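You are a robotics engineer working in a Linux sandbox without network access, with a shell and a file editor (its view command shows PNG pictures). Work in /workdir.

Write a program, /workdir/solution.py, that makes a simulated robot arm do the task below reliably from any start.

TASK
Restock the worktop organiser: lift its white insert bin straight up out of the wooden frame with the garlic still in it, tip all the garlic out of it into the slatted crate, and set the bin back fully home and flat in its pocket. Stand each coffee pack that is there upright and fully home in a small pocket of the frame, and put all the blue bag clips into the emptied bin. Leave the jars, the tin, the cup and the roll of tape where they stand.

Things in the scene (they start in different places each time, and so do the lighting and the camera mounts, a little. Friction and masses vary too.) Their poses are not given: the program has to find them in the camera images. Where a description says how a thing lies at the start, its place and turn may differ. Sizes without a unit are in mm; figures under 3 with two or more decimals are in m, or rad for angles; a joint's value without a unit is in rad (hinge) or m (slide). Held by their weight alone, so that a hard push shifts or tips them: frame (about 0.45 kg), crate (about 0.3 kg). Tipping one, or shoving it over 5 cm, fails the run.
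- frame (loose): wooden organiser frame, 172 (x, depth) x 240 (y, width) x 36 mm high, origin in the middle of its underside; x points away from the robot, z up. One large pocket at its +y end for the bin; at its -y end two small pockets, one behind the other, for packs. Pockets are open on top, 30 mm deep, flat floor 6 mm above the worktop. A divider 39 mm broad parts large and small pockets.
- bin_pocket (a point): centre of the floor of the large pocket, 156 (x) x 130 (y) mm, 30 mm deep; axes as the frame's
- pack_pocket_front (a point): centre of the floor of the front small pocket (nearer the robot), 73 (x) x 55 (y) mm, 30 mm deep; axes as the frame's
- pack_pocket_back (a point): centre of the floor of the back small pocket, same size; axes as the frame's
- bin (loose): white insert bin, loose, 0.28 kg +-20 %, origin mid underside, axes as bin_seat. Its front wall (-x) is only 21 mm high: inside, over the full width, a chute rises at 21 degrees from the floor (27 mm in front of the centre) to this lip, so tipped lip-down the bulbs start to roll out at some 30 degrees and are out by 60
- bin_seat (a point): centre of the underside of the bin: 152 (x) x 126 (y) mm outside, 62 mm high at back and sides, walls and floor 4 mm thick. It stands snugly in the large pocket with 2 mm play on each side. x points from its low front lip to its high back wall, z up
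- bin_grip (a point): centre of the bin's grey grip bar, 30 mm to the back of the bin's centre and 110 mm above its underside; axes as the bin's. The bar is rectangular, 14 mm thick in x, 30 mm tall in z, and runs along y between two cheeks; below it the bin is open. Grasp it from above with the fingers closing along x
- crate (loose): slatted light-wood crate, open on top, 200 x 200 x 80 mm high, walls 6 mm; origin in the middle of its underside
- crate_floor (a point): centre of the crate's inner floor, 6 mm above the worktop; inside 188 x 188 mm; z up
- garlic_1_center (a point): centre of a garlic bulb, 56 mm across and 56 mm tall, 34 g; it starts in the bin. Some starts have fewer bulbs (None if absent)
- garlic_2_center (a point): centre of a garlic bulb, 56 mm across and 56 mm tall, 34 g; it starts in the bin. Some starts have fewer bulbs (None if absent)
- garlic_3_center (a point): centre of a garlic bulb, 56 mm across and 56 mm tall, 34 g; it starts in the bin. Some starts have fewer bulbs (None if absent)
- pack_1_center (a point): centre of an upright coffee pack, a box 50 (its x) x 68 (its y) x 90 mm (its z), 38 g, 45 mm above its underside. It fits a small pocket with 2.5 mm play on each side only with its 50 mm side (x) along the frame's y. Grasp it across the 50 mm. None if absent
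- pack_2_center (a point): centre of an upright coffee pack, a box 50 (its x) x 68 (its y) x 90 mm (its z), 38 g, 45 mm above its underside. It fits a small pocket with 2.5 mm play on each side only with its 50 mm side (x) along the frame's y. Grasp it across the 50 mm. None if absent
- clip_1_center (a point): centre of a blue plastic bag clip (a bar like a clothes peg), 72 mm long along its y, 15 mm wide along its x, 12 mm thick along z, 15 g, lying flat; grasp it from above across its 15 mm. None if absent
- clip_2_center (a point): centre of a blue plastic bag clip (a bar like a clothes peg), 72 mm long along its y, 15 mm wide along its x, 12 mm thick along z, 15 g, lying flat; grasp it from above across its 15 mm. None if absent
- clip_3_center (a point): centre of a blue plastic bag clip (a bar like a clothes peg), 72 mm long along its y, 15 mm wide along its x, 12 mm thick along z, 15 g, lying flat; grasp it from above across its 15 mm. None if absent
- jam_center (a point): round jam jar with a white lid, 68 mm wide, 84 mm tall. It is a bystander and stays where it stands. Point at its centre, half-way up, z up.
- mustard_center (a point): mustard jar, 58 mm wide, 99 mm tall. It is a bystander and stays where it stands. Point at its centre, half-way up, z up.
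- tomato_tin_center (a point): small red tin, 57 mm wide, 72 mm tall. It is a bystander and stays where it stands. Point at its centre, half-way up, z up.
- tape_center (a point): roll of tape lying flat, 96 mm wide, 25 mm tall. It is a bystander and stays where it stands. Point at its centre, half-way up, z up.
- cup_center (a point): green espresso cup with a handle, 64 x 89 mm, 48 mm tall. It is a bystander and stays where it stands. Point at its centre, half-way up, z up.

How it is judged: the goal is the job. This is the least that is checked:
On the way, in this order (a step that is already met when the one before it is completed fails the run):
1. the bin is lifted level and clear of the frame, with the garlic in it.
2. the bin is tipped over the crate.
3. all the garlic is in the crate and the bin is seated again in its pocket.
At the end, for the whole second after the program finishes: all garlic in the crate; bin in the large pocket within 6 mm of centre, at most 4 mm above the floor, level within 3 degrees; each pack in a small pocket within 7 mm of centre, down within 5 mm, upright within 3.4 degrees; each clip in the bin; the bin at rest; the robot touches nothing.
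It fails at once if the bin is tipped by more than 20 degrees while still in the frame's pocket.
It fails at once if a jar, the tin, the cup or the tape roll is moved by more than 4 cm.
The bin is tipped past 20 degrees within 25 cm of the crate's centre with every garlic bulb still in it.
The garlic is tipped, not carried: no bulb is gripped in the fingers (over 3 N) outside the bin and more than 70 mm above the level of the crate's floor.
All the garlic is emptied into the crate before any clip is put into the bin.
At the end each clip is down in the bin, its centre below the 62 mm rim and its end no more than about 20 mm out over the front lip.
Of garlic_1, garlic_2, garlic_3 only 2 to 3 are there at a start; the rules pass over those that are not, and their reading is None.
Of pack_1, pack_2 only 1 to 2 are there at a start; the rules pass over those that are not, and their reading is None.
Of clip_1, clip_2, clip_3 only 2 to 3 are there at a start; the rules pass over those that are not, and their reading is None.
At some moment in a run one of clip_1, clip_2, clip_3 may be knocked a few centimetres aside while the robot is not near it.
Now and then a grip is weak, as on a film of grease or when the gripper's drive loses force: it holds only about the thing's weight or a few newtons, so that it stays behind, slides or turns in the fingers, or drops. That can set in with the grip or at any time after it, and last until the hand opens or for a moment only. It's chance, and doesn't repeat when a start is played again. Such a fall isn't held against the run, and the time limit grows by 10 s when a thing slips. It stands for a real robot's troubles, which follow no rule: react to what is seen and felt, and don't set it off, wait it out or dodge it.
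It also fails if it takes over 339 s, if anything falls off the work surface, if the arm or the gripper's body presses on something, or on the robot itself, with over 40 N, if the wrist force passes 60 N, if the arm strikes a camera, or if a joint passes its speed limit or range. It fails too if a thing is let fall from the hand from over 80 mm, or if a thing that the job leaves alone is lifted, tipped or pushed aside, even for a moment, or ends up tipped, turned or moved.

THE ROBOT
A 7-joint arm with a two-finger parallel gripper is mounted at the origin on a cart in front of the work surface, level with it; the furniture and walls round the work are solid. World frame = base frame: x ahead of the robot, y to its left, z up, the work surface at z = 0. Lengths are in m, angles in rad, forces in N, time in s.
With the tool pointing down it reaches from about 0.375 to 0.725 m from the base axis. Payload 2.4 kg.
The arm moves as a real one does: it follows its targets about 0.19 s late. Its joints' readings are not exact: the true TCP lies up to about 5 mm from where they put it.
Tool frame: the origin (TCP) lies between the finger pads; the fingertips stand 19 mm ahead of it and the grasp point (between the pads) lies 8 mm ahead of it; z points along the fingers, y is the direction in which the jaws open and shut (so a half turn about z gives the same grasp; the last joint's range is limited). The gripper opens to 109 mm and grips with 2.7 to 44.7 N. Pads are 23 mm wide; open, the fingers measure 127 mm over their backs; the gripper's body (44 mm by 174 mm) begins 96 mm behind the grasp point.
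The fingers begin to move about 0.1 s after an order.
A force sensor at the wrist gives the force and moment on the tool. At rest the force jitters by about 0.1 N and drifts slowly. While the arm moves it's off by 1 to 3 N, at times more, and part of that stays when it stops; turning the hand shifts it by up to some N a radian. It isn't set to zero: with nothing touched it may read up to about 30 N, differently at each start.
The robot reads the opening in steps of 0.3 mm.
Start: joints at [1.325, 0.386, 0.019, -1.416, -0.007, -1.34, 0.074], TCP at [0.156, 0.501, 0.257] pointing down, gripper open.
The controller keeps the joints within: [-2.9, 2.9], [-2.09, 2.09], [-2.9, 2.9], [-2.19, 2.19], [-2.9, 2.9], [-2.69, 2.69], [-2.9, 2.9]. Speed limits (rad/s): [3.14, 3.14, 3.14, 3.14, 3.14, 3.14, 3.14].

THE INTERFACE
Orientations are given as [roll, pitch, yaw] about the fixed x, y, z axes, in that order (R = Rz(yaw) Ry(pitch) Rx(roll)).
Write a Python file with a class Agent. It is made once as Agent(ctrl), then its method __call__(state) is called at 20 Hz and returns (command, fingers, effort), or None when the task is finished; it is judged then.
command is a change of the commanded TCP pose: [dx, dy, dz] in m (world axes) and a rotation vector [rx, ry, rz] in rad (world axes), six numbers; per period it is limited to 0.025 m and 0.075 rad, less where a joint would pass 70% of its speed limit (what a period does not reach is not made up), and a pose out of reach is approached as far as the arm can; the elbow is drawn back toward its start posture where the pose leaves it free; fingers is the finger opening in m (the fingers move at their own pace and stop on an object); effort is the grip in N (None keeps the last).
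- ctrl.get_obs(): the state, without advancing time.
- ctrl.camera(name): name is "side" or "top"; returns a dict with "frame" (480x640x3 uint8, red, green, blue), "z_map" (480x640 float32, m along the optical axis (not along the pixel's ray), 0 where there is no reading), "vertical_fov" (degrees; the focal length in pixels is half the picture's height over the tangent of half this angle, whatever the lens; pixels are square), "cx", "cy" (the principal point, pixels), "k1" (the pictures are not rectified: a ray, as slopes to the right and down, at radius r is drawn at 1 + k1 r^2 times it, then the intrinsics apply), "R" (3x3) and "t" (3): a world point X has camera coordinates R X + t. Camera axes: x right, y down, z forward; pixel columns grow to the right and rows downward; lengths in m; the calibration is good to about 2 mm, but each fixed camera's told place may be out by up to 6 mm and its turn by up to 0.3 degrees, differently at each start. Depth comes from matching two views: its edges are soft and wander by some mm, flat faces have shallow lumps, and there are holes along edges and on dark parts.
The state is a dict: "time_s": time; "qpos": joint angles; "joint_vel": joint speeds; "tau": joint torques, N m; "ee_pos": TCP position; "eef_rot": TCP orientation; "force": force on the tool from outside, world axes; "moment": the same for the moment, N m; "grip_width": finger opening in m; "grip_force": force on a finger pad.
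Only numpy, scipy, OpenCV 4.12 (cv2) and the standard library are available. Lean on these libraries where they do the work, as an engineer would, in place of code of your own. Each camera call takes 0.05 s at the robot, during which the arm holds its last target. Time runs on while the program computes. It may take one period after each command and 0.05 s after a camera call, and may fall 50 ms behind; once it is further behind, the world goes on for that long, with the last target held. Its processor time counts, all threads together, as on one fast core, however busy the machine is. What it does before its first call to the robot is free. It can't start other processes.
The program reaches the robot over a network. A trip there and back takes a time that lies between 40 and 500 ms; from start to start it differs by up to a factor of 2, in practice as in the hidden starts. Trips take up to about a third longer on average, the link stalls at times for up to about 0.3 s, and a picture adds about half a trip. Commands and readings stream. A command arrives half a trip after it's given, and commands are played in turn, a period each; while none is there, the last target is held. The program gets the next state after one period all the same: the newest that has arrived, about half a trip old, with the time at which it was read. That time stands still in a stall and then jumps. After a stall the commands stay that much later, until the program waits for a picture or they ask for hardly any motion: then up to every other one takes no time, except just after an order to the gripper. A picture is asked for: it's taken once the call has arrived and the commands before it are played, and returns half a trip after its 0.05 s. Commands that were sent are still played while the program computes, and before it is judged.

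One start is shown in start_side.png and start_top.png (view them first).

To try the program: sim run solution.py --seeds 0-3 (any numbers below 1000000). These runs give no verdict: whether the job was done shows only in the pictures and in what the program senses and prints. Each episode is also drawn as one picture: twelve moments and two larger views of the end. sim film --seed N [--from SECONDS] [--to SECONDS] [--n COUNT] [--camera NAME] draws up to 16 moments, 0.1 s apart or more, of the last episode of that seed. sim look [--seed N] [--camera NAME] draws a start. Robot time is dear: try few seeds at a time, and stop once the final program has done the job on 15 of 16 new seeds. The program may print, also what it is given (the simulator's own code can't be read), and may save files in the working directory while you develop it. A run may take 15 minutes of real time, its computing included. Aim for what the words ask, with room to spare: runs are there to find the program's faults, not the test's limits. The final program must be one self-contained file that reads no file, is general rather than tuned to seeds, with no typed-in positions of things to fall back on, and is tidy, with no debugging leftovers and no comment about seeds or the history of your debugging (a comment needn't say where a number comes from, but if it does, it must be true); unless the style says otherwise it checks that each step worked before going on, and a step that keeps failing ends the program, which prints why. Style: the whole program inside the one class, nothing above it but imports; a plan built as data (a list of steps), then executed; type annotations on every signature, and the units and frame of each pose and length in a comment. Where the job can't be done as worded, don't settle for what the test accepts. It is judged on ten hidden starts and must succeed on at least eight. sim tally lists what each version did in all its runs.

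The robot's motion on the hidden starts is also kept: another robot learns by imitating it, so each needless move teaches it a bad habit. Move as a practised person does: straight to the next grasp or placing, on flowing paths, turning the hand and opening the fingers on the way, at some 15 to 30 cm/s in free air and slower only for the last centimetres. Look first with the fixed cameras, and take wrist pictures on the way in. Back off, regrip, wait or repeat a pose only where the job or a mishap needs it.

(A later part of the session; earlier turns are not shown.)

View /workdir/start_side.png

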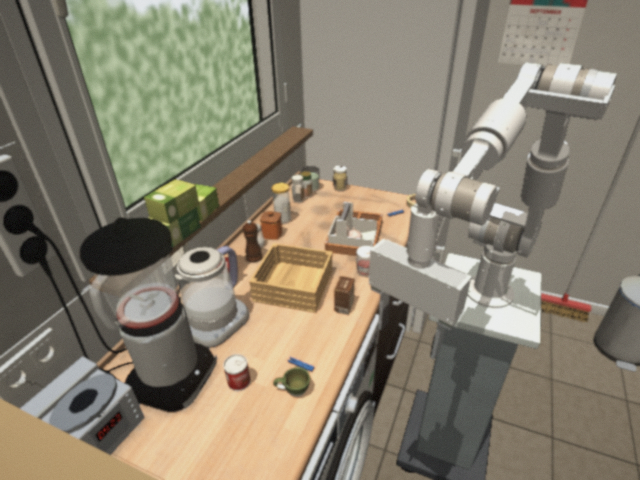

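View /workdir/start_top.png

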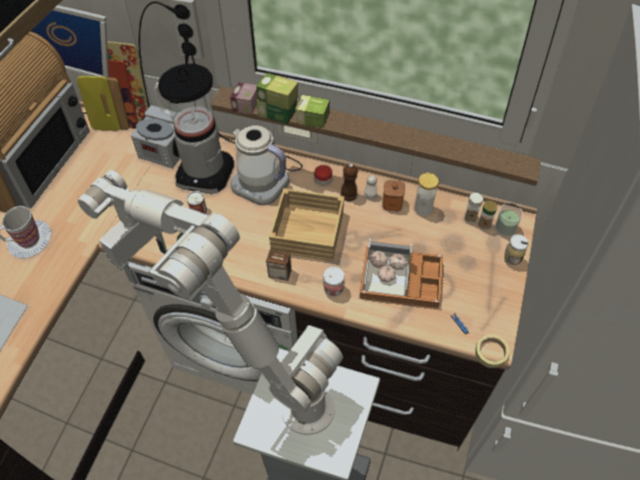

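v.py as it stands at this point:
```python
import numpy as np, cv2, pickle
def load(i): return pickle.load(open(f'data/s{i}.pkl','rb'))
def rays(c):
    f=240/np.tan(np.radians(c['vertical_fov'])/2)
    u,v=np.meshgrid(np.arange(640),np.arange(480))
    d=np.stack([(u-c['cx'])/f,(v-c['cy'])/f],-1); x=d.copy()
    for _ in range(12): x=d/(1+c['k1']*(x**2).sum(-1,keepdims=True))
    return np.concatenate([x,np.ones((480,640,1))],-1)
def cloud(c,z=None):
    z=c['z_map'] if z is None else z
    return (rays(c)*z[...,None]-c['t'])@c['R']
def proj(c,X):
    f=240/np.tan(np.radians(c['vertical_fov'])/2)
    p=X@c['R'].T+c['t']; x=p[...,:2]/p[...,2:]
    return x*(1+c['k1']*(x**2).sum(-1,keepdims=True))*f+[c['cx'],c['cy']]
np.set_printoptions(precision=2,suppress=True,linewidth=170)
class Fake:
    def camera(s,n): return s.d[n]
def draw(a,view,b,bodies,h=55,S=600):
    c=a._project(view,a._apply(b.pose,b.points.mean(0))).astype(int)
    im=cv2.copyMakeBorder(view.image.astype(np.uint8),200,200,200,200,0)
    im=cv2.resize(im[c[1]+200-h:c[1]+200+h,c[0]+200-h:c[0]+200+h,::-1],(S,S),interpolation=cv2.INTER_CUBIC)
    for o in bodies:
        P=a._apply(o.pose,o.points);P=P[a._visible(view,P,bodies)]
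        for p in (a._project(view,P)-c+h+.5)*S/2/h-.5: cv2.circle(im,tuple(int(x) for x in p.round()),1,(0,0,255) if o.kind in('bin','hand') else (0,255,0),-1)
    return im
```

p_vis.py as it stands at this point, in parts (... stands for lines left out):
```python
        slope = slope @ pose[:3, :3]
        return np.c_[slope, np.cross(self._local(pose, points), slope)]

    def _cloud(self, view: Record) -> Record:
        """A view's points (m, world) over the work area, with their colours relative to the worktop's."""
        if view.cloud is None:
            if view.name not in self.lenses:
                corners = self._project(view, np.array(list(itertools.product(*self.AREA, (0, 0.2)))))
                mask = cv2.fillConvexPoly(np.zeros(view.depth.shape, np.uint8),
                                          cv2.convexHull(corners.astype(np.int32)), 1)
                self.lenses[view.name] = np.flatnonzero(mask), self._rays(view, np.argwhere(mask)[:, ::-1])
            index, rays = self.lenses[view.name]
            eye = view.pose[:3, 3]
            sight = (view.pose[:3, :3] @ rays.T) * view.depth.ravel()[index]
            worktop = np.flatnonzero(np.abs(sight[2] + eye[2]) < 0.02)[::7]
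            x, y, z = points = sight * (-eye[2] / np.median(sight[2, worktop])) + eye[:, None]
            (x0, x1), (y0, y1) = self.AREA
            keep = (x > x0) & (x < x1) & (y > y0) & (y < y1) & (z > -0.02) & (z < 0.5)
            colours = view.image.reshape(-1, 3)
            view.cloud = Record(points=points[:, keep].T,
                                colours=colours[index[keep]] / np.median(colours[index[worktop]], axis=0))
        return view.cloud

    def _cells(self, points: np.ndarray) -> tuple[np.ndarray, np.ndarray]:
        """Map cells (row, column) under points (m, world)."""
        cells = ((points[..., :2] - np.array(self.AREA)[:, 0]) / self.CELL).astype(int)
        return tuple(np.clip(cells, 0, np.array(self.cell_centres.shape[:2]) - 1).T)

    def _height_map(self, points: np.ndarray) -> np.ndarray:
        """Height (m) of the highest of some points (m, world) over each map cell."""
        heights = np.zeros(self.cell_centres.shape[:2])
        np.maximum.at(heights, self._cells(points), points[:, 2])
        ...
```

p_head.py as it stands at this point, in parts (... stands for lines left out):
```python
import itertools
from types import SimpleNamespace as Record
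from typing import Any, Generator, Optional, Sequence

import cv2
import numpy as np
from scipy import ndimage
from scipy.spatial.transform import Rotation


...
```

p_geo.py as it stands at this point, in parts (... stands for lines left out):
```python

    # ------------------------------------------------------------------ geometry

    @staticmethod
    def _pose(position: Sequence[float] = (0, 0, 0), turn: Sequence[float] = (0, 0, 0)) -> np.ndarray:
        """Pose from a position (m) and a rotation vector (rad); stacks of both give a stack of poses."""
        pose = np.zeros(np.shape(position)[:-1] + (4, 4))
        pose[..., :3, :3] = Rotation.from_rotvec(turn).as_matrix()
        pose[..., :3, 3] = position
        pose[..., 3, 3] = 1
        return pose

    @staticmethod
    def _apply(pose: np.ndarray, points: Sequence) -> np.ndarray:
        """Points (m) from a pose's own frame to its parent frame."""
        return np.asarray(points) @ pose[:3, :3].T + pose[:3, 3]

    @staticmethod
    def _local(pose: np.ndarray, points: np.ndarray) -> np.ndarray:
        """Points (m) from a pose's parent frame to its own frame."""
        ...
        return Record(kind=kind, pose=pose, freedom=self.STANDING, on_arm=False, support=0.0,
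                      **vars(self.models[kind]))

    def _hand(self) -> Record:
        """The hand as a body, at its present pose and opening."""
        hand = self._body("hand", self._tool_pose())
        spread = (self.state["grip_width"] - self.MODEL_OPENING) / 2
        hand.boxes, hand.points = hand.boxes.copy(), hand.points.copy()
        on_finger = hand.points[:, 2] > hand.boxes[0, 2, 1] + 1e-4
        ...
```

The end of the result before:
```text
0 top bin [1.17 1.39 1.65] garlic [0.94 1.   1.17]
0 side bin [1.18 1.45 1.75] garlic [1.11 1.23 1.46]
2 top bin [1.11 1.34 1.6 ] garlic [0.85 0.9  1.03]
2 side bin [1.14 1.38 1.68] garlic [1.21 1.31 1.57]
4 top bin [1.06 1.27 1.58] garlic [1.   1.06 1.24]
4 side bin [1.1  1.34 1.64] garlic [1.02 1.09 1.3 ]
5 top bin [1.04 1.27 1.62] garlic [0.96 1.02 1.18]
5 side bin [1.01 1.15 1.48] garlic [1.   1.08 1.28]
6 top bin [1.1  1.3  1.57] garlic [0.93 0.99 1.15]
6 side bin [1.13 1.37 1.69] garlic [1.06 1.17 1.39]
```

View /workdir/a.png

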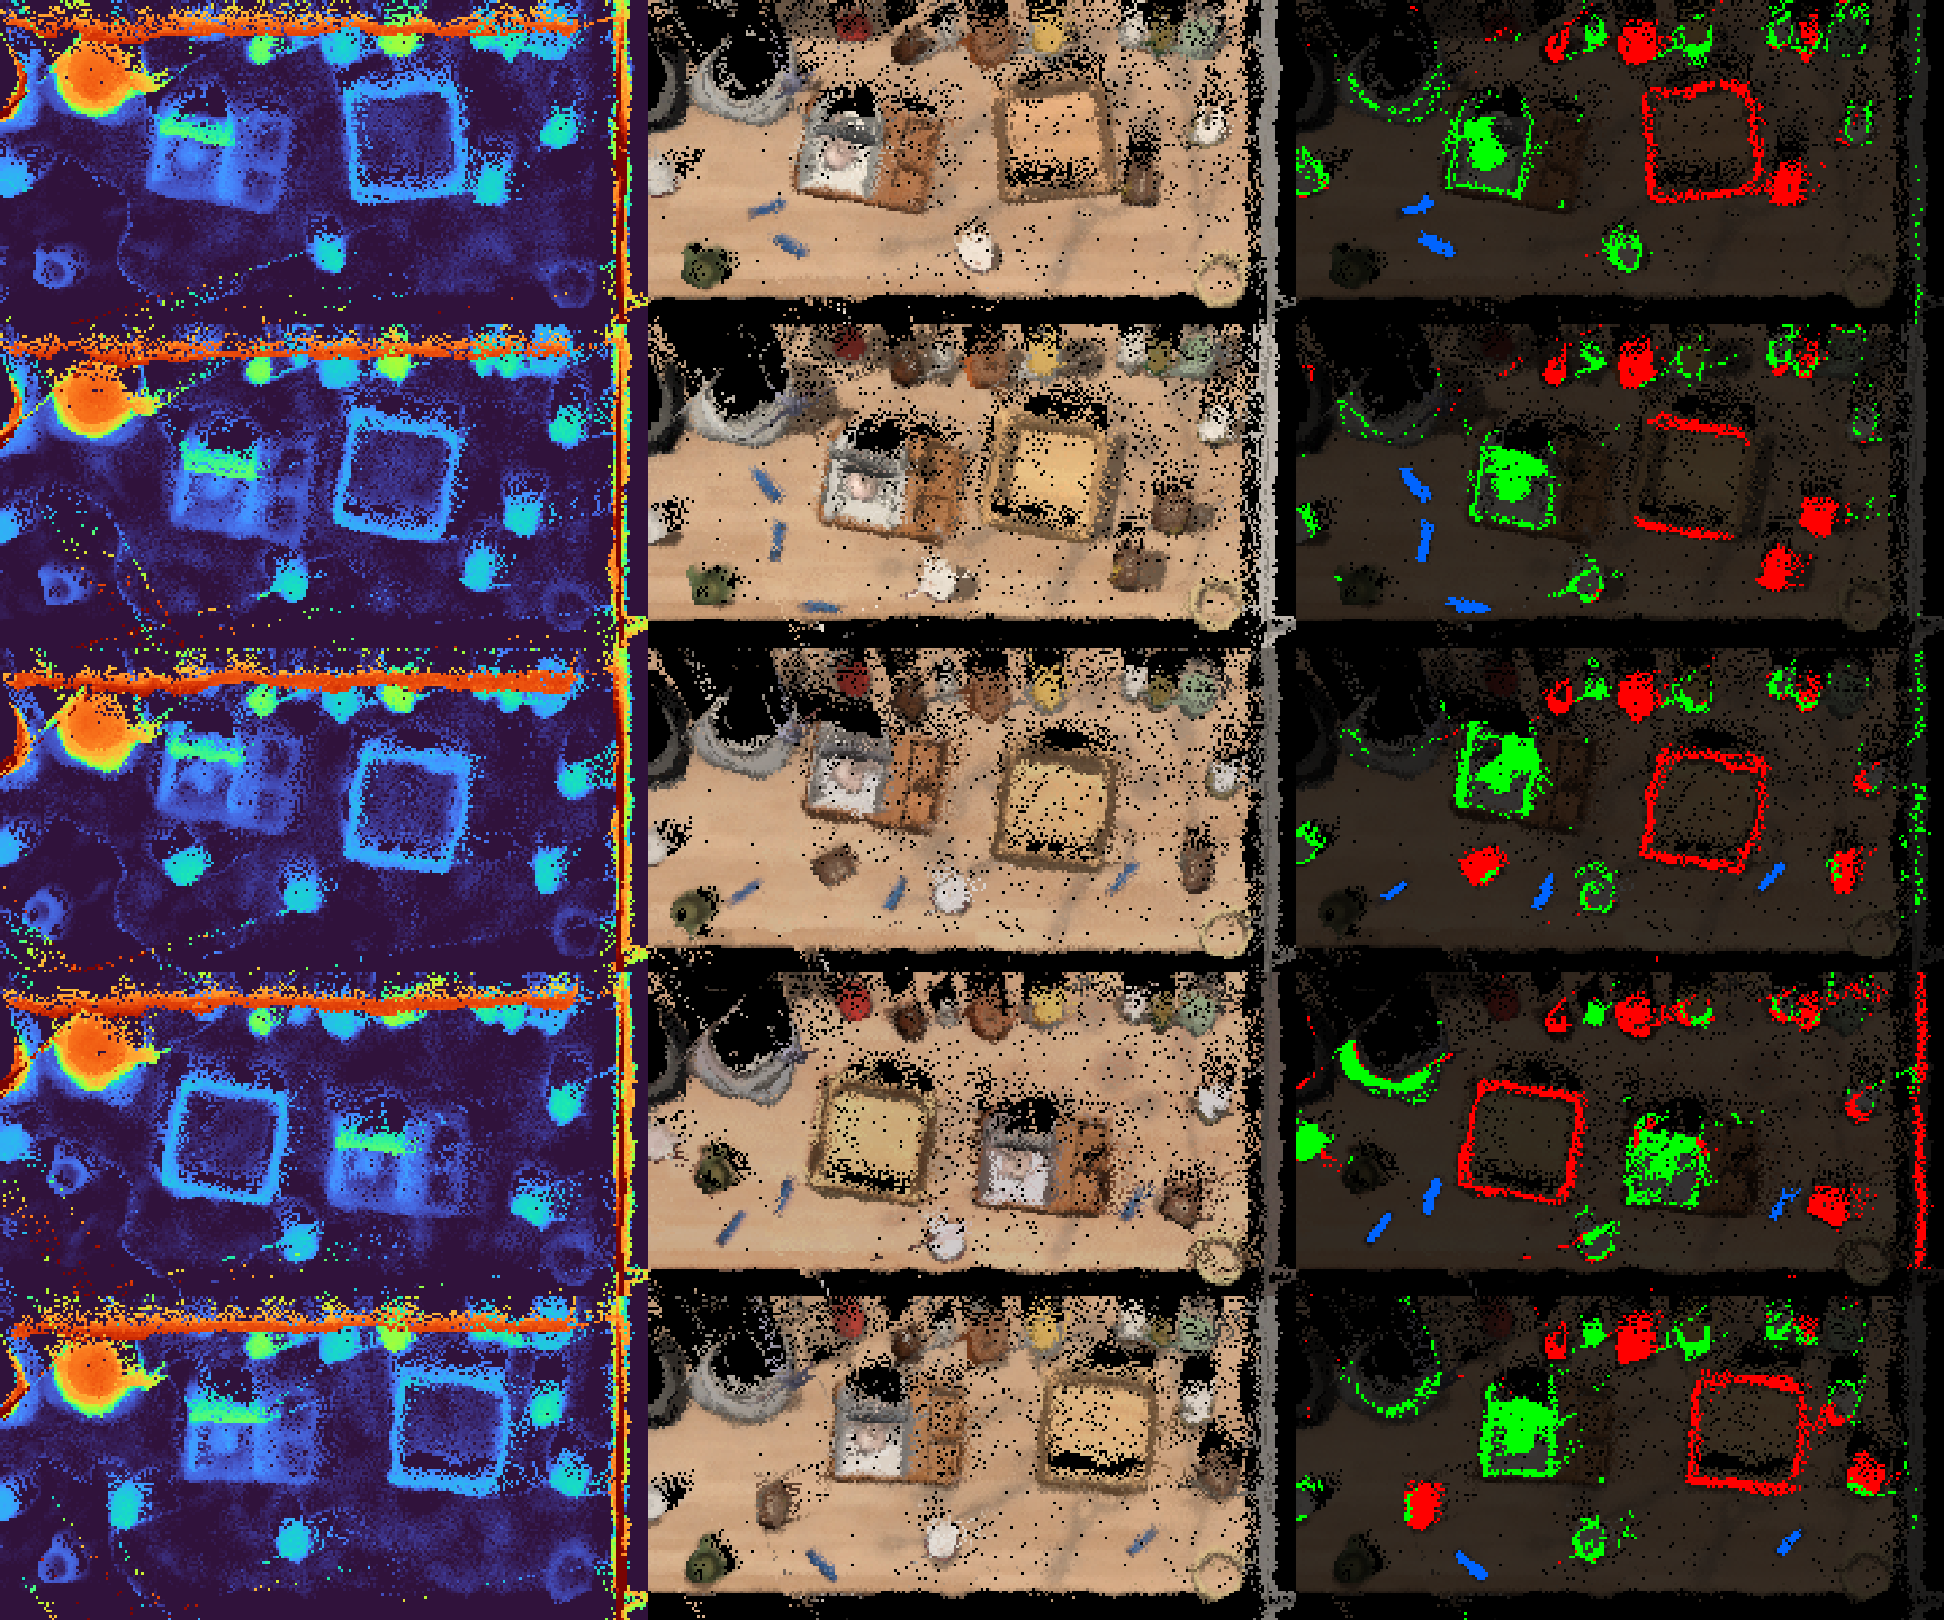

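```bash
cd /workdir; python3 - <<'E'
s=open('p_vis.py').read()
a=s.index('    def _cloud(');b=s.index('    def _cells(')
s=s[:a]+'''    def _cloud(self, view: Record) -> Record:
        """A view's points (m, world) over the work area, with their colours relative to the worktop's."""
        if view.cloud is None:
            if view.name not in self.lenses:
                corners = self._project(view, np.array(list(itertools.product(*self.AREA, (0, 0.4)))))
                mask = cv2.fillConvexPoly(np.zeros(view.depth.shape, np.uint8),
                                          cv2.convexHull(corners.astype(np.int32)), 1)
                self.lenses[view.name] = np.flatnonzero(mask), self._rays(view, np.argwhere(mask)[:, ::-1])
            index, rays = self.lenses[view.name]
            eye = view.pose[:3, 3]
            sight = (view.pose[:3, :3] @ rays.T) * view.depth.ravel()[index]
            worktop = np.flatnonzero(np.abs(sight[2] + eye[2]) < 0.02)[::7]
            scale = -eye[2] / np.median(sight[2, worktop])
            x, y, z = points = sight * scale + eye[:, None]
            (x0, x1), (y0, y1) = self.AREA
            smooth = cv2.morphologyEx(view.nearest, cv2.MORPH_GRADIENT, np.ones((3, 3))).ravel()[index] < 0.035
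            keep = smooth & (x > x0) & (x < x1) & (y > y0) & (y < y1) & (z > -0.02) & (z < 0.5)
            colours = view.image.reshape(-1, 3)
            tone = np.median(colours[index[worktop]], axis=0)
            view.cloud = Record(points=points[:, keep].T, colours=colours[index[keep]] / tone, tone=tone, scale=scale)
        return view.cloud

'''+s[b:]
open('p_vis.py','w').write(s)
E
cat > p_main.py <<'E'
    MODEL_OPENING = 0.05  # m between the fingers of the stored hand model
    FINGERTIP = 0.019  # m ahead of the TCP
    BIN_POCKET = (0.0, 0.047, 0.006)  # m, frame's frame: centre of the pocket's floor
    PACK_POCKETS = ((0.0415, -0.0845, 0.051), (-0.0415, -0.0845, 0.051))  # m, frame's frame: a seated pack's centre
    POCKET_DEPTH = 0.03  # m
    BIN_GRASP = (0.03, 0.0, 0.105)  # m, bin frame: the TCP on the grip bar
    BIN_LIP = (-0.076, 0.0, 0.021)  # m, bin frame
    CLIP_PLACES = ((-0.026, 0.0, 0.031), (-0.026, 0.029, 0.031), (-0.026, -0.029, 0.031))  # m, bin frame
    POUR = ((0.0, 0.135), (0.35, 0.112), (0.62, 0.092), (1.1, 0.078))  # tilt (rad), lip height (m, world)

    CAMERAS = ("top", "side")
    AREA = ((0.25, 0.85), (-0.6, 0.7))  # m, world: x and y range that is mapped
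    CELL = 0.005  # m, side of a map cell
    REACH = 0.735  # m from the base axis
    EDGE_NOISE = 0.8  # pixels
    # How far a fit may move a body: standard deviations along (m) and about (rad) its own axes.
    STANDING = (0.01, 0.01, 1e-5, 1e-5, 1e-5, 0.1)
    LOOSE = (0.01, 0.01, 0.01, 0.1, 0.1, 0.1)
    ON_WRIST = (0.0005, 0.0005, 0.0005, 0.002, 0.002, 0.002)
    GRIPPED = (0.0007, 0.002, 0.0007, 0.01, 0.01, 0.005)
    SLIPPED = (0.0007, 0.005, 0.005, 0.1, 0.03, 0.005)

    FAST, NEAR, SLOW = 0.28, 0.12, 0.05  # m/s: in free air, on the last centimetres, into a pocket
    ACCELERATION = 0.8  # m/s^2
    TURN_RATE = 1.25  # rad/s when moving fast
    CLEARANCE = 0.028  # m above the things passed over
    ATTEMPTS = 4  # failures of one step that end the program

    def __init__(self, ctrl: Any) -> None:
        cv2.setNumThreads(1)
        self.ctrl = ctrl
        self.models = {kind: self._model(kind) for kind in self.SHAPES}
        ticks = [np.arange(low + self.CELL / 2, high, self.CELL) for low, high in self.AREA]
        self.cell_centres = np.stack(np.meshgrid(*ticks, indexing="ij"), -1)  # m, world
        self.lenses = {}
        # Shift (m) and turn (rad) of each camera in its own frame, then the seven joint offsets (rad).
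        self.calibration, self.calibration_mean = np.zeros(19), np.zeros(19)
        self.information = np.diag(np.r_[np.tile(np.repeat([0.004, 0.003], 3), 2), np.full(7, 0.0025)] ** -2.0)
        self.state, self.views = {}, []
        self.frame = self.bin = self.crate = None
        self.packs, self.clips = [], []
        self.clutter = None  # height map (m) of everything that is to be left alone
        self.poured, self.clips_stowed = False, 0
        self.held, self.grip = None, None  # the body in the fingers, and its pose in the tool frame
        self.sent = None  # commanded TCP pose, as the joint readings put it
        self.opening, self.effort = 0.05, 20.0  # m, N
        self.commands = self._execute()

    def __call__(self, state: dict) -> Optional[tuple[np.ndarray, float, float]]:
        self.state = state
        return next(self.commands, None)

    # ------------------------------------------------------------------ plan

    def _plan(self) -> list[Record]:
        """The steps that are still needed, given what was last seen."""
        plan = []

        def add(name: str, action: Callable, *arguments: Any) -> None:
            plan.append(Record(name=name, action=action, arguments=arguments))

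        if self.held is self.bin or not (self.poured and self._bin_seated()):
            if self.held is not self.bin:
                add("grasp the bin", self._grasp_bin)
            if not self.poured:
                add("pour the garlic", self._pour)
            add("seat the bin", self._seat_bin)
        taken = [self._pocket_of(pack) for pack in self.packs]
        free = [pocket for pocket in self.PACK_POCKETS if pocket not in taken]
        for pack, pocket in zip(self.packs, taken):
            if not self._pack_seated(pack):
                pocket = pocket or free.pop(0)
                if self.held is not pack:
                    add("grasp a pack", self._grasp_pack, pack, pocket)
                add("seat a pack", self._seat_pack, pack, pocket)
        for _ in self.clips:
            add("grasp a clip", self._grasp_clip)
            add("put a clip in the bin", self._stow_clip)
        if plan:
            add("withdraw and check", self._withdraw)
        return plan

    def _execute(self) -> Generator:
        """Run the plan; plan anew after a failed step and after the closing check, until nothing is left."""
        self.sent = self._kinematics(self.state["qpos"])[0]
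        failures = Counter()
        self._survey()
        while plan := self._plan():
            try:
                for step in plan:
                    yield from step.action(*step.arguments)
            except RuntimeError as trouble:
                failures[step.name] += 1
                print(f"{self.state['time_s']:.1f} s: '{step.name}' failed: {trouble}")
                if failures[step.name] >= self.ATTEMPTS:
                    print(f"Giving up: '{step.name}' failed {self.ATTEMPTS} times.")
                    return
                if step is not plan[-1]:
                    yield from self._recover()
        print(f"Done: garlic poured, bin seated, {len(self.packs)} pack(s) and {self.clips_stowed} clips stowed.")

    # ------------------------------------------------------------------ steps

    def _grasp_bin(self) -> Generator:
        """Take the bin by its bar."""
        self.opening = 0.05
        yield from self._travel(self.bin.pose @ self._from_above(self.BIN_GRASP), approach=0.05)
        yield from self._close(self.bin, width=0.014, effort=40)

    def _pour(self) -> Generator:
        """Lift the bin straight out, carry it level to the crate and tip it about its lip."""
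        bearing = np.arctan2(self.crate.pose[1, 3], self.crate.pose[0, 3])
        # Tipping toward the base would straighten the wrist into a singularity, so the bin pours sideways.
        arcs = [self._pour_arc(bearing - np.radians(turn)) for turn in (72, 80, 88, 96, 64)]
        wrist = np.array(list(itertools.product((-0.08, 0, 0.08), (-0.08, 0, 0.08), (-0.4, -0.32, -0.25))))
        outline, heights = np.vstack([self._outline(), wrist]), self._obstacles(0.02)
        self.arc = arcs[np.argmin([self._intrusion(heights, arc, outline).clip(0).sum() for arc in arcs])]
        route = self._route(self.sent_true, self.arc[0], depart=0.075, approach=0.0)
        yield from self._follow(route + [(pose, 0.18) for pose in self.arc[1:]])
        yield from self._wait(0.3)
        yield from self._look()
        self.poured = True

    def _seat_bin(self) -> Generator:
        """Level the bin, bring it back and lower it into its pocket."""
        yield from self._insert(self._pose(self.BIN_POCKET), lead_in=self.arc[-2::-1], effort=12)
        yield from self._release(0.05)

    def _grasp_pack(self, pack: Record, pocket: Sequence[float]) -> Generator:
        """Take a pack across its narrow side, the way round that suits the pocket (m, frame's frame)."""
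        self.opening = 0.078
        grasp = self._choose_grasp(pack, [self._from_above((0, 0, 0.017))], self.frame.pose @ self._pose(pocket))
        yield from self._travel(grasp, approach=0.055)
        yield from self._close(pack, width=0.05, effort=25)

    def _seat_pack(self, pack: Record, pocket: Sequence[float]) -> Generator:
        """Lower the held pack into a pocket (m, frame's frame)."""
        home = self._nearer_way_round(self.frame.pose @ self._pose(pocket), self.grip, self.sent)[1]
        yield from self._insert(np.linalg.inv(self.frame.pose) @ home, lead_in=[], effort=8)
        yield from self._release(0.07)

    def _grasp_clip(self) -> Generator:
        """Take the nearest loose clip, checking on the way in that it has not been knocked aside."""
        self.opening = 0.04
        clip, grasp = self._next_clip()
        yield from self._travel(self._pose((0, 0, 0.06)) @ grasp, approach=0.0)
        yield from self._look(settle=False)
        clip, grasp = self._next_clip()
        yield from self._travel(grasp, approach=0.025)
        yield from self._close(clip, width=0.015, effort=20)

    def _stow_clip(self) -> Generator:
        """Lay the held clip in the bin, in front of the bar."""
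        place = self._nearer_way_round(self._clip_place(), self.grip, self.sent)[1]
        yield from self._travel(place @ np.linalg.inv(self.grip), approach=0.04)
        yield from self._release(0.028)
        self.clips_stowed += 1

    def _withdraw(self) -> Generator:
        """Lift the hand clear and check the result."""
        yield from self._rise(0.2)
        yield from self._look()
        if left := self._plan():
            raise RuntimeError(f"still to do: {left[0].name}")

    def _recover(self) -> Generator:
        """After a failed step, get clear and see how things stand."""
        if self.held is None:
            self.opening = max(self.state["grip_width"] + 0.015, 0.03)
            yield from self._wait(0.3)
        yield from self._rise(0.2)
        yield from self._look()

    def _insert(self, seat: np.ndarray, lead_in: Sequence[np.ndarray], effort: float) -> Generator:
        """Carry the held body over its seat (pose in the frame's frame), line it up by sight and lower it.

        lead_in are TCP poses to pass first. The grip eases to effort (N), so that a jam cannot load the wrist.
        """
        def tool_at(height: float) -> np.ndarray:
            return self._pose((0, 0, height)) @ self.frame.pose @ seat @ np.linalg.inv(self.grip)

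        start = lead_in[-1] if len(lead_in) else self.sent_true
        route = self._route(start, tool_at(self.POCKET_DEPTH + 0.015), depart=0.0, approach=0.015)
        yield from self._follow([(pose, self.FAST) for pose in lead_in] + route)
        yield from self._look()
        self.effort = effort
        yield from self._follow([(tool_at(self.POCKET_DEPTH + 0.006), self.SLOW), (tool_at(0.0), self.SLOW)],
                                force_limit=8, until_contact=True)
        yield from self._settle()
        short = self._tool_pose()[2, 3] - tool_at(0.0)[2, 3]
        if short > 0.004:
            raise RuntimeError(f"the {self.held.kind} stopped {short * 1000:.0f} mm above the pocket's floor")

    # ------------------------------------------------------------------ grasps and places

    def _from_above(self, point: Sequence[float], lean: Sequence[float] = (0, 0, 0)) -> np.ndarray:
        """TCP pose in a thing's frame: at a point (m), pointing down, jaws along x, leant by a rotation vector."""
        return self._pose(point, lean) @ self._pose(turn=np.array([1, 1, 0]) * np.pi / np.sqrt(2))

    def _pour_arc(self, heading: float) -> np.ndarray:
        """TCP poses that tip the held bin over the crate, its x axis at a heading (rad, world)."""
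        over_crate = self._pose(self.crate.pose[:3, 3], (0, 0, heading))
        lip_to_tool = np.linalg.inv(self.grip @ self._pose(self.BIN_LIP))
        return np.array([over_crate @ self._pose((0.015, 0, height), (0, -tilt, 0)) @ lip_to_tool
                         for tilt, height in self.POUR])

    def _turning(self, start: np.ndarray, goal: np.ndarray) -> float:
        """Yaw (rad) to turn between two TCP poses, plus a penalty if the last joint would near its limit."""
        x, y, _, _, _, yaw = self._vector(goal)
        return abs(yaw - self._vector(start)[5]) + 10 * (abs(yaw - np.arctan2(y, x)) > 2.5)

    def _nearer_way_round(self, place: np.ndarray, grip: np.ndarray, start: np.ndarray) -> tuple[float, np.ndarray]:
        """Of a place pose and its half turn, the one with less turning (rad) from a TCP pose, for a given grip."""
        places = [place, place @ self._pose(turn=(0, 0, np.pi))]
        turning = [self._turning(start, option @ np.linalg.inv(grip)) for option in places]
        return min(turning), places[np.argmin(turning)]

    def _choose_grasp(self, body: Record, grasps: Sequence[np.ndarray], place: np.ndarray) -> np.ndarray:
        """TCP pose for the first of the grasps (body frame) with room for the hand, turned to suit a place pose."""
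        heights, outline = self._obstacles(0.01, without=body), self._outline()
        poses = body.pose @ np.array(grasps)
        grasp = poses[self._intrusion(heights, poses, outline).clip(0).sum(1).argmin()]
        options = [grasp, grasp @ self._pose(turn=(0, 0, np.pi))]
        return options[np.argmin([self._turning(self.sent, option)
                                  + self._nearer_way_round(place, np.linalg.inv(option) @ body.pose, option)[0]
                                  for option in options])]

    def _clip_place(self) -> np.ndarray:
        """Pose at which the next clip is let go."""
        return self.bin.pose @ self._pose(self.CLIP_PLACES[self.clips_stowed % len(self.CLIP_PLACES)])

    def _next_clip(self) -> tuple[Record, np.ndarray]:
        """The loose clip nearest to the hand, and the TCP pose that grasps it."""
        if not self.clips:
            raise RuntimeError("no loose clip is in sight")
        clip = self.clips[np.argmin([self._distance(clip.pose, self.sent) for clip in self.clips])]
        tips = self._pose((0, 0, -self.FINGERTIP))
        grasps = [self._from_above((0, shift, -0.003 + 0.011 * abs(lean)), (lean, 0, 0)) @ tips
                  for lean in (0, 0.25, -0.25, 0.5, -0.5) for shift in (0, 0.01, -0.01, 0.02, -0.02)]
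        return clip, self._choose_grasp(clip, grasps, self._clip_place())

    def _bin_seated(self) -> bool:
        """Whether the bin was last seen home and flat in its pocket."""
        offset = self._local(self.frame.pose, self.bin.pose[:3, 3]) - self.BIN_POCKET
        return np.hypot(*offset[:2]) < 0.006 and offset[2] < 0.004 and self._tilt(self.bin.pose) < 0.045

    def _pocket_of(self, pack: Record) -> Optional[tuple]:
        """The small pocket (m, frame's frame) that a pack stands in or on, if any."""
        centre = self._local(self.frame.pose, pack.pose[:3, 3])
        return next((pocket for pocket in self.PACK_POCKETS if np.hypot(*(centre - pocket)[:2]) < 0.03), None)

    def _pack_seated(self, pack: Record) -> bool:
        """Whether a pack was last seen upright and home in a small pocket."""
        pocket = self._pocket_of(pack)
        return (pocket is not None and pack is not self.held and self._tilt(pack.pose) < 0.1
                and np.linalg.norm(self._local(self.frame.pose, pack.pose[:3, 3]) - pocket) < 0.008)

    # ------------------------------------------------------------------ motion

    @property
    def sent_true(self) -> np.ndarray:
        """The true TCP pose that the commands sent so far lead to."""
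        return self._reading_error() @ self.sent

    def _reading_error(self) -> np.ndarray:
        """World-frame transform from the TCP pose that the joints report to the true one."""
        return self._tool_pose() @ np.linalg.inv(self._kinematics(self.state["qpos"])[0])

    @staticmethod
    def _vector(pose: np.ndarray) -> np.ndarray:
        """Tool vector of a TCP pose; the yaw is taken within half a turn of the arm's bearing."""
        roll, pitch, yaw = Rotation.from_matrix(pose[:3, :3]).as_euler("xyz")
        bearing = np.arctan2(pose[1, 3], pose[0, 3])
        return np.r_[pose[:3, 3], roll % (2 * np.pi), pitch, bearing + (yaw - bearing + np.pi) % (2 * np.pi) - np.pi]

    def _poses(self, vectors: np.ndarray) -> np.ndarray:
        """TCP poses of tool vectors."""
        return self._pose(vectors[..., :3], Rotation.from_euler("xyz", vectors[..., 3:]).as_rotvec())

    def _outline(self) -> np.ndarray:
        """Points (m, tool frame) on the hand and on what it holds."""
        points = self._hand(self.state["grip_width"] if self.held else self.opening).points
        return np.vstack([points, self._apply(self.grip, self.held.points)]) if self.held else points

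    def _obstacles(self, margin: float, without: Optional[Record] = None) -> np.ndarray:
        """Height map (m) of everything on the worktop but the held body, widened by a margin (m)."""
        heights = self.clutter
        for body in (self.frame, self.crate, self.bin, *self.packs, *self.clips):
            if body is not self.held and body is not without:
                heights = np.maximum(heights, self._relief(body))
        size = 2 * round(margin / self.CELL) + 1
        return cv2.dilate(heights, cv2.getStructuringElement(cv2.MORPH_ELLIPSE, (size, size)))

    def _intrusion(self, heights: np.ndarray, poses: np.ndarray, outline: np.ndarray) -> np.ndarray:
        """Depth (m) of each outline point (m, tool frame) below a height map, at each of some TCP poses."""
        points = outline @ poses[:, :3, :3].transpose(0, 2, 1) + poses[:, None, :3, 3]
        return heights[self._cells(points)].T - points[..., 2]

    def _route(self, start: np.ndarray, goal: np.ndarray, depart: float, approach: float) -> list[tuple]:
        """Waypoints (TCP pose, m/s) up from start, over whatever is in the way and along the fingers to goal.

        It rises at least depart (m) at the start, and the last approach (m) are taken slowly.
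        """
        entry = goal @ self._pose((0, 0, -approach)) if self.held is None else self._pose((0, 0, approach)) @ goal
        if self._distance(start, entry) < 0.008 and self._turning(start, entry) < 0.2:
            return [(entry, self.FAST), (goal, self.NEAR)]
        line = self._poses(np.linspace(self._vector(start), self._vector(entry), 30))
        needed = line[:, 2, 3] + self._intrusion(self._obstacles(0.015), line, self._outline()).max(1)
        level = max(needed.max() + self.CLEARANCE, (start[2, 3] + depart) * (depart > 0))
        up, over = start.copy(), entry.copy()
        up[2, 3], over[2, 3] = max(level, start[2, 3]), max(level, entry[2, 3])
        return [(up, self.FAST), (over, self.FAST), (entry, self.FAST), (goal, self.NEAR)]

    def _trajectory(self, waypoints: Sequence[tuple]) -> np.ndarray:
        """One TCP pose per period through waypoints (TCP pose, m/s), with rounded corners and gentle speed changes."""
        lever = self.FAST / self.TURN_RATE  # m of travel that one rad of turning counts for

        def length(steps: np.ndarray) -> np.ndarray:
            return np.maximum(np.linalg.norm(steps[..., :3], axis=-1), lever * np.linalg.norm(steps[..., 3:], axis=-1))

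        corners = np.array([self._vector(self.sent_true)] + [self._vector(pose) for pose, _ in waypoints])
        stations = np.r_[0, np.cumsum(length(np.diff(corners, axis=0)) + 1e-6)]
        along = np.linspace(0, stations[-1], int(stations[-1] / 0.0005) + 2)
        speeds = np.array([speed for _, speed in waypoints])[np.searchsorted(stations, along[1:]) - 1]
        times = np.r_[0, np.cumsum(np.diff(along) / speeds)]
        clock = np.arange(-self.BLEND / 2, times[-1] + self.BLEND / 2 + self.PERIOD, self.PERIOD / 5)
        path = interp1d(stations, corners, axis=0)(np.interp(clock, times, along))
        window = np.sin(np.linspace(0, np.pi, round(self.BLEND / self.PERIOD * 5) + 1))
        return self._poses(ndimage.convolve1d(path, window / window.sum(), axis=0, mode="nearest")[5::5])

    def _travel(self, goal: np.ndarray, approach: float) -> Generator:
        """Move to a TCP pose in one sweep, slowing for the last approach (m)."""
        yield from self._follow(self._route(self.sent_true, goal, 0.0, approach))

    def _rise(self, height: float) -> Generator:
        """Move the TCP straight up to at least a height (m, world)."""
        start = self.sent_true
        yield from self._follow([(self._pose((0, 0, max(height - start[2, 3], 0))) @ start, self.FAST)], np.inf)

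    def _follow(self, waypoints: Sequence[tuple], force_limit: float = 18, until_contact: bool = False) -> Generator:
        """Stream a trajectory, watching the grip and the change of the wrist force (N)."""
        unloaded, strained = self.state["force"].copy(), 0
        for pose in self._trajectory(waypoints):
            target = np.linalg.inv(self._reading_error()) @ pose
            turn = Rotation.from_matrix(target[:3, :3] @ self.sent[:3, :3].T).as_rotvec()
            command, self.sent = np.r_[target[:3, 3] - self.sent[:3, 3], turn], target
            yield command, self.opening, self.effort
            self._check_grip()
            strained = strained + 1 if np.linalg.norm(self.state["force"] - unloaded) > force_limit else 0
            if strained >= 2:
                if until_contact:
                    return
                raise RuntimeError("the hand ran into something")

    def _check_grip(self) -> None:
        """Fail if the fingers have closed past the thing they held."""
        if self.held is not None and self.state["grip_width"] < self.held_width - 0.007:
            lost, self.held = self.held, None
            lost.pose = self._tool_pose() @ self.grip
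            raise RuntimeError(f"the {lost.kind} slipped out of the fingers")

    def _wait(self, duration: float) -> Generator:
        """Hold still for a duration (s)."""
        for _ in range(round(duration / self.PERIOD)):
            yield np.zeros(6), self.opening, self.effort

    def _settle(self) -> Generator:
        """Wait, briefly, until the arm has caught up with its target."""
        for _ in range(24):
            pose, jacobian = self._kinematics(self.state["qpos"])
            if (np.linalg.norm((pose - self.sent)[:3, 3]) < 0.005
                    and np.linalg.norm(jacobian[:3] @ self.state["joint_vel"]) < 0.015):
                return
            yield from self._wait(self.PERIOD)

    def _close(self, body: Record, width: float, effort: float) -> Generator:
        """Grip a body with an effort (N) and check that the fingers stop at its width (m)."""
        yield from self._wait(0.05)
        self.opening, self.effort = 0.0, effort
        widths = []
        for _ in range(40):
            yield from self._wait(self.PERIOD)
            if self.state["grip_force"] > 1 or self.state["grip_width"] < width + 0.002:
                widths.append((self.state["time_s"], self.state["grip_width"]))
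                if any(widths[-1][0] - time > 0.08 and abs(widths[-1][1] - old) < 0.0005 for time, old in widths):
                    break
        self.held_width = self.state["grip_width"]
        if abs(self.held_width - width) > 0.006:
            raise RuntimeError(f"the fingers stopped at {self.held_width * 1000:.0f} mm, not on the {body.kind}")
        self.held, self.grip = body, np.linalg.inv(self._tool_pose()) @ body.pose

    def _release(self, opening: float) -> Generator:
        """Open the fingers to an opening (m) and wait until they have let go."""
        yield from self._wait(0.1)
        self._check_grip()
        self.held.pose = self.sent_true @ self.grip
        self.held, self.opening = None, opening
        for _ in range(30):
            if self.state["grip_width"] > self.held_width + 0.002:
                return
            yield from self._wait(self.PERIOD)
        raise RuntimeError("the fingers did not open")

    # ------------------------------------------------------------------ the scene

    def _survey(self) -> None:
        """First look: find the frame, bin and crate, calibrate on them and on the hand, and map the rest."""
        top, side = self.views = [self._view(name) for name in self.CAMERAS]
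        heights, yaws = self._height_map(self._cloud(top).points), np.radians(np.arange(-45, 45, 7.5))
        seated_bin = self.models["bin"].boxes + np.array(self.BIN_POCKET)[:, None]
        self.frame = self._body("frame", self._match(heights, np.vstack([self.models["frame"].boxes, seated_bin]), yaws))
        self.crate = self._body("crate", self._match(heights, self.models["crate"].boxes, yaws))
        for body in (self.frame, self.crate):
            self._search([top], body, body.pose @ self._grid((0.018, 0.018, 0, 0, 0, 0.17), (0.003, 0.033)), [])
        self.bin = self._body("bin", self.frame.pose @ self._pose(self.BIN_POCKET))
        bodies = [self.frame, self.crate, self.bin]
        self._align_camera(side, bodies)
        self._fit(self.views, bodies, calibrate=True)
        hand = self._hand(self.state["grip_width"])
        self._search(self.views, hand, hand.pose @ self._grid((0.01, 0.01, 0.01, 0, 0, 0), (0.0025, 1)), [])
        jacobian = self._kinematics(self.state["qpos"])[1]
        self.calibration[12:] += np.linalg.pinv(jacobian)[:, :3] @ (hand.pose - self._tool_pose())[:3, 3]
        self._fit(self.views, [*bodies, self._hand(self.state["grip_width"])], calibrate=True)
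        top.cloud = None
        self._find_packs()
        self._find_clips()
        heights = self._height_map(np.vstack([self._cloud(view).points for view in self.views]))
        heights = cv2.morphologyEx(cv2.morphologyEx(heights, cv2.MORPH_CLOSE, np.ones((3, 3))),
                                   cv2.MORPH_OPEN, np.ones((3, 3)))
        known = cv2.dilate(sum(self._relief(body) for body in bodies + self.packs), np.ones((9, 9)))
        self.clutter = heights * (known == 0) * (heights > 0.018)

    def _align_camera(self, view: Record, bodies: Sequence[Record]) -> None:
        """Pan and tilt a camera's calibration until the bodies' edges meet its picture's."""
        shifts = np.array(list(itertools.product(range(-12, 13), repeat=2)))  # pixels
        scores = np.zeros(len(shifts))
        for body in bodies:
            seen = np.flatnonzero(self._visible(view, self._apply(body.pose, body.points), bodies))[::2]
            if len(seen):
                _, pixels, normals = self._edges(view, body, seen)
                contrast = self._contrast(view, pixels + shifts[:, None], normals)
                scores += (contrast / (contrast + 30)).sum(1)
        right, down = shifts[scores.argmax()] / view.focal
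        self.calibration[view.slot + 3:view.slot + 5] += down, -right
        self._mount(view)

    def _look(self, settle: bool = True) -> Generator:
        """Take both pictures and bring the scene up to date."""
        if settle:
            yield from self._settle()
        self.views = [self._view(name) for name in self.CAMERAS]
        self.state = self.ctrl.get_obs()
        self._check_grip()
        if settle:
            self.sent = self._kinematics(self.state["qpos"])[0]
            self._track()
            self._find_packs()
        self._find_clips()

    def _track(self) -> None:
        """Refit the known bodies and the hand to the latest pictures."""
        hand = self._hand(self.state["grip_width"])
        bodies = [self.frame, self.crate, self.bin, *self.packs]
        for body in (self.bin, *self.packs):
            body.on_arm = body is self.held
            body.freedom = self.LOOSE if body is self.bin or self._pocket_of(body) else self.STANDING
        if self.held is not None:
            expected = self.held.pose = hand.pose @ self.grip
            others = [body for body in (hand, *bodies) if body is not self.held]
            slid = self._search(self.views, self.held,
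                                expected @ self._grid((0, 0.009, 0.036, 0.24, 0, 0), (0.003, 0.08)), others)
            slid_pose, self.held.pose, self.held.freedom = self.held.pose, expected, self.GRIPPED
            firm = self._search(self.views, self.held,
                                expected @ self._grid((0.0015, 0.003, 0.003, 0, 0, 0), (0.0015, 1)), others)
            self.held.pose = expected
            if slid > 1.05 * firm:
                self.held.pose, self.held.freedom = slid_pose, self.SLIPPED
        self._fit(self.views, [*bodies, hand], calibrate=True)
        if self.held is not None:
            self.grip = np.linalg.inv(self._tool_pose()) @ self.held.pose

    def _relief(self, body: Record) -> np.ndarray:
        """Height map (m) of one body."""
        heights = np.zeros(self.cell_centres.shape[:2], np.float32)
        corners = np.array([self._apply(body.pose, list(itertools.product(*box))) for box in body.boxes])
        for box in corners[corners[..., 2].max(1).argsort()]:
            outline = cv2.convexHull(np.transpose(self._cells(box)[::-1]).astype(np.int32).copy())
            cv2.fillConvexPoly(heights, outline, float(box[:, 2].max()))
        return heights

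    def _gap(self, body: Record, points: np.ndarray) -> np.ndarray:
        """Distance (m) from points (m, world) to a body; zero inside it."""
        local = self._local(body.pose, points)[:, None]
        return np.linalg.norm(local - local.clip(body.boxes[..., 0], body.boxes[..., 1]), axis=-1).min(1)

    def _clusters(self, points: np.ndarray) -> list[np.ndarray]:
        """Points (m, world) grouped by the connected patches they cover on the map."""
        covered = np.zeros(self.cell_centres.shape[:2], bool)
        covered[self._cells(points)] = True
        labels, count = ndimage.label(covered, np.ones((3, 3)))
        return [points[labels[self._cells(points)] == label] for label in range(1, count + 1)]

    def _find_packs(self) -> None:
        """Add the packs not yet known: dark brown lumps within reach that a pack's edges fit."""
        points = np.vstack([self._cloud(view).points for view in self.views])
        colours = np.vstack([self._cloud(view).colours for view in self.views])
        points = points[(colours.max(1) < 0.75) & (colours[:, 0] > 0.9 * colours[:, 1])
                        & (points[:, 2] > 0.06) & (points[:, 2] < 0.125)]
        known = [self.frame, self.crate, self.bin, *self.packs]
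        for body in known:
            points = points[self._gap(body, points) > 0.015]
        for lump in self._clusters(points):
            top = np.percentile(lump[:, 2], 90)
            centre = lump[lump[:, 2] > top - 0.015].mean(0)
            if len(lump) < 60 or np.hypot(*centre[:2]) > self.REACH or abs(top - 0.088) > 0.014:
                continue
            options = [self._body("pack", self._pose((*centre[:2], 0.045), (0, 0, yaw)))
                       for yaw in np.radians(np.arange(0, 180, 12))]
            shifts = self._grid((0.012, 0.012, 0, 0, 0, 0), (0.003, 1))
            scores = [self._search(self.views, option, option.pose @ shifts, []) for option in options]
            pack = options[np.argmax(scores)]
            self._fit(self.views, [pack], known)
            pack.score = max(scores)
            if pack.support > 0.5 and len(self.packs) < len(self.PACK_POCKETS):
                self.packs.append(pack)

    def _blue_points(self, view: Record) -> np.ndarray:
        """Clip-blue pixels of a view as points (m, world), each patch laid on the surface it rests on."""
        cloud, eye = self._cloud(view), view.pose[:3, 3]
        red, green, blue = (channel / tone for channel, tone in zip(cv2.split(view.image), cloud.tone))
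        mask = (blue > 2.3 * red) & (green > 1.4 * red) & (blue > 0.35)
        labels = cv2.connectedComponents(mask.astype(np.uint8))[1][mask]
        pixels, depths, patches = np.argwhere(mask)[:, ::-1], view.nearest[mask] * cloud.scale, [np.zeros((0, 3))]
        for label in np.flatnonzero(np.bincount(labels) >= 8):
            rays = self._rays(view, pixels[labels == label]) @ view.pose[:3, :3].T
            rough = eye + np.median(rays * depths[labels == label, None], axis=0)
            if rough[0] > self.AREA[0][0] and np.hypot(*rough[:2]) < self.REACH + 0.05 and -0.02 < rough[2] < 0.11:
                patches.append(eye + rays * (self._floor_under(rough) + 0.007 - eye[2]) / rays[:, 2:])
        return np.vstack(patches)

    def _floor_under(self, point: np.ndarray) -> float:
        """Height (m, world) of the surface on which a flat thing seen at a rough point (m, world) lies."""
        for body, heights in ((self.bin, (0.016,)), (self.frame, (0.006, 0.036)), (self.crate, (0.006,))):
            if self._within(body, point):
                return heights[np.abs(np.subtract(heights, point[2])).argmin()]
        return 0.0

    def _within(self, body: Record, point: np.ndarray) -> bool:
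        """Whether a point (m, world) is over a body's floor."""
        return bool((np.abs(self._local(body.pose, point)[:2]) < body.boxes[0, :2, 1]).all())

    def _find_clips(self) -> None:
        """List the clips that lie outside the bin."""
        self.clips = []
        for patch in self._clusters(np.vstack([self._blue_points(view) for view in self.views])):
            centre = patch.mean(0)
            if len(patch) < 25 or (self.held is not self.bin and self._within(self.bin, centre)):
                continue
            along = np.linalg.eigh(np.cov(patch[:, :2].T))[1][:, 1]
            centre[:2] += along * np.percentile((patch - centre)[:, :2] @ along, (2, 98)).mean()
            self.clips.append(self._body("clip", self._pose(centre - (0, 0, 0.001),
                                                            (0, 0, np.arctan2(-along[0], along[1])))))
E
python3 - <<'E'
s=open('p_head.py').read()
s=s.replace("from types","from collections import Counter\nfrom types").replace("Any, Gen","Any, Callable, Gen").replace("from scipy.spatial","from scipy.interpolate import interp1d\nfrom scipy.spatial")
g=open('p_geo.py').read()
g=g.replace('def _hand(self)','def _hand(self, opening: float)').replace("at its present pose and opening.","at its present pose, with the fingers at an opening (m).").replace('(self.state["grip_width"] - self.MODEL','(opening - self.MODEL')
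g=g.replace('''    @staticmethod
    def _tilt(''','''    @staticmethod
    def _distance(first: np.ndarray, second: np.ndarray) -> float:
        """Horizontal distance (m) between two poses."""
        return float(np.hypot(*(first - second)[:2, 3]))

    @staticmethod
    def _tilt(''')
m=open('p_main.py').read().replace("    ACCELERATION = 0.8  # m/s^2\n","    PERIOD = 0.05  # s between commands\n    BLEND = 0.4  # s over which a corner or a change of speed is spread\n")
open('solution.py','w').write(s+m+open('p_vis.py').read()+g)
E
cat > dbg_tail.py <<'E'

import pickle, time, traceback
np.set_printoptions(precision=1,suppress=True,linewidth=170)
Base=Agent
class Tap:
    def __init__(s,c): s.c=c; s.shots=[]
    def get_obs(s): return s.c.get_obs()
    def camera(s,n):
        r=s.c.camera(n); s.shots.append((n,r,s.c.get_obs())); return r
class Agent(Base):
    VERB=VERBOSE
    def __init__(s,ctrl):
        super().__init__(Tap(ctrl)); s.log=[]; s.snaps=[]; s.weak=False
    def tweak(s,r): return r
    def __call__(s,st):
        try: r=super().__call__(st)
        except Exception: print(traceback.format_exc()); r=None
        s.log.append((st,s.sent,s.opening,s.effort))
        if s.held is not None and st['grip_force']<3 and not s.weak: print('  weak',st['time_s'],s.held.kind,st['grip_force']); s.weak=True
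        if s.held is None: s.weak=False
        if r is None:
            k=int(abs(s.ctrl.shots[0][1]['t'][0])*1e6); print('log',k)
            pickle.dump((s.log,s.ctrl.shots,s.snaps),open('/workdir/data/run_%d.pkl'%k,'wb'))
        return r and s.tweak(r)
    def desc(s,b):
        rel=b.kind in('bin','pack') and s._distance(b.pose,s.frame.pose)<.11
        T=np.linalg.inv(s.frame.pose)@b.pose if rel else b.pose
        return f"{b.kind}{'*' if rel else ''}{T[:3,3]*1000}{Rotation.from_matrix(T[:3,:3]).as_euler('xyz',True)}s{b.support:.2f}"
    def _survey(s):
        t=time.process_time(); super()._survey()
        print('survey %.2f'%(time.process_time()-t),*[s.desc(b) for b in [s.frame,s.crate,*s.packs]],len(s.clips),'clips')
    def _look(s,*a,**k):
        g=s.grip
        s.snaps.append((len(s.ctrl.shots),pickle.dumps({n:v for n,v in vars(s).items() if n not in('ctrl','log','snaps','views','commands','lenses','models','cell_centres')})))
        yield from super()._look(*a,**k)
        if s.VERB and k.get('settle',True):
            print(' look %.1f'%s.state['time_s'],*[s.desc(b) for b in [s.frame,s.bin,*s.packs]],'clips',len(s.clips),'err',(s._tool_pose()[:3,3]-s.state['ee_pos'])*1000,'dgrip',(s.grip-g)[:3,3]*1000 if s.held else '')
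    def _release(s,*a):
        if s.VERB: print(' release %.1f'%s.state['time_s'],s.state['force']-s.log[0][0]['force'],s.state['grip_width'])
        yield from super()._release(*a)
E
cat > mk.sh <<'E'
(cat solution.py; echo "VERBOSE=${1:-1}"; cat dbg_tail.py $2) > dbg.py
E
sh mk.sh; cat > t4.py <<'E'
from v import *
from dbg import Agent
for i in range(8):
    d=load(i);f=Fake();f.d={n:d[n][0] for n in('top','side')};f.get_obs=lambda:d['st'];a=Agent(f);a(d['st']);print([round(p.score,2) for p in a.packs],[a.desc(c) for c in a.clips])
E
OMP_NUM_THREADS=1 python3 t4.py
```

```text
survey 0.35 frame[562.9 197.2   0. ][ -0.   -0.  -11.2]s0.66 crate[ 586.8 -144.6    0. ][0.  0.  5.3]s0.67 2 clips
[] ['clip[393.6 338.9   6. ][  0.    0.  -21.5]s0.00', 'clip[464.9 376.3   6. ][ 0.  0. 17.]s0.00']
survey 0.32 frame[514.4 -94.    0. ][ 0.   0.  10.3]s0.68 crate[545.7 198.5  -0. ][ 0.   0.  -2.2]s0.47 pack[396.1 422.7  45. ][  0.   -0.  111.2]s0.62 2 clips
[0.6] ['clip[ 364.3 -351.9    6. ][ 0.  0. 39.]s0.00', 'clip[ 434.8 -287.5    6. ][  0.    0.  101.7]s0.00']
survey 0.29 frame[549.5 151.   -0. ][ 0.  -0.  -9.5]s0.76 crate[ 561.3 -133.5   -0. ][  0.   -0.  -10.2]s0.57 pack[ 487.7 -370.3   45. ][-0.   0.  -0.3]s0.51 3 clips
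[0.56] ['clip[322.8 278.7   6. ][ 0.  0. -2.]s0.00', 'clip[443.1 362.1   6. ][ 0.   0.  76.5]s0.00', 'clip[548.8 382.4   6. ][  0.    0.  125.9]s0.00']
survey 0.29 frame[ 566.3 -190.2    0. ][ 0.  -0.   1.8]s0.67 crate[579.9 115.1  -0. ][-0.  -0.  -7.7]s0.60 3 clips
[] ['clip[390.  283.1   6. ][ 0.   0.  47.1]s0.00', 'clip[ 488.7 -382.7    6. ][0.  0.  6.3]s0.00', 'clip[522.7 494.3   6. ][  0.    0.  -36.9]s0.00']
survey 0.29 frame[617.  182.9   0. ][ 0.  -0.  -9.8]s0.75 crate[ 554.2 -150.3   -0. ][ 0.   0.  -7.2]s0.57 pack[ 442.8 -413.    45. ][-0.   0.  95.3]s0.62 pack[449.3 257.3  45. ][-0.   0.  26.8]s0.64 3 clips
[0.54, 0.58] ['clip[399.8 146.5   6. ][ 0.   0.  63.4]s0.00', 'clip[399.6 421.2   6. ][ 0.   0.  33.7]s0.00', 'clip[ 431.3 -278.6    6. ][ 0.   0.  43.5]s0.00']
survey 0.32 frame[ 499.9 -129.6    0. ][ 0.  -0.  -5.2]s0.72 crate[536.3 185.8   0. ][  0.   -0.  -10.2]s0.60 pack[ 420.8 -382.2   45. ][ -0.    0.  170.3]s0.52 3 clips
[0.57] ['clip[377.9 446.9   6. ][ 0.  0. 54.]s0.00', 'clip[ 419.2 -291.4    6. ][ 0.   0.  62.3]s0.00', 'clip[434.9 349.8   6. ][ 0.  0. 72.]s0.00']
survey 0.27 frame[594.3 136.3   0. ][-0.   0.  -2.4]s0.70 crate[ 597.4 -230.3   -0. ][ 0.   0.  -3.8]s0.59 pack[ 511.6 -456.7   45. ][ -0.   -0.  158.9]s0.57 2 clips
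[0.5] ['clip[350.8 279.    6. ][  0.    0.  132.7]s0.00', 'clip[ 392.1 -312.5    6. ][ 0.   0.  46.7]s0.00']
survey 0.31 frame[ 561.5 -186.7    0. ][ 0.  -0.  -5.9]s0.68 crate[490.6 116.4   0. ][-0.  -0.   7.7]s0.63 pack[361.1 341.   45. ][ 0.  0. 26.]s0.62 3 clips
[0.62] ['clip[382.1 255.5   6. ][ 0.   0.  94.6]s0.00', 'clip[ 388.5 -176.3    6. ][ 0.   0.  21.2]s0.00', 'clip[520.3 417.7   6. ][  0.    0.  -40.3]s0.00']
```

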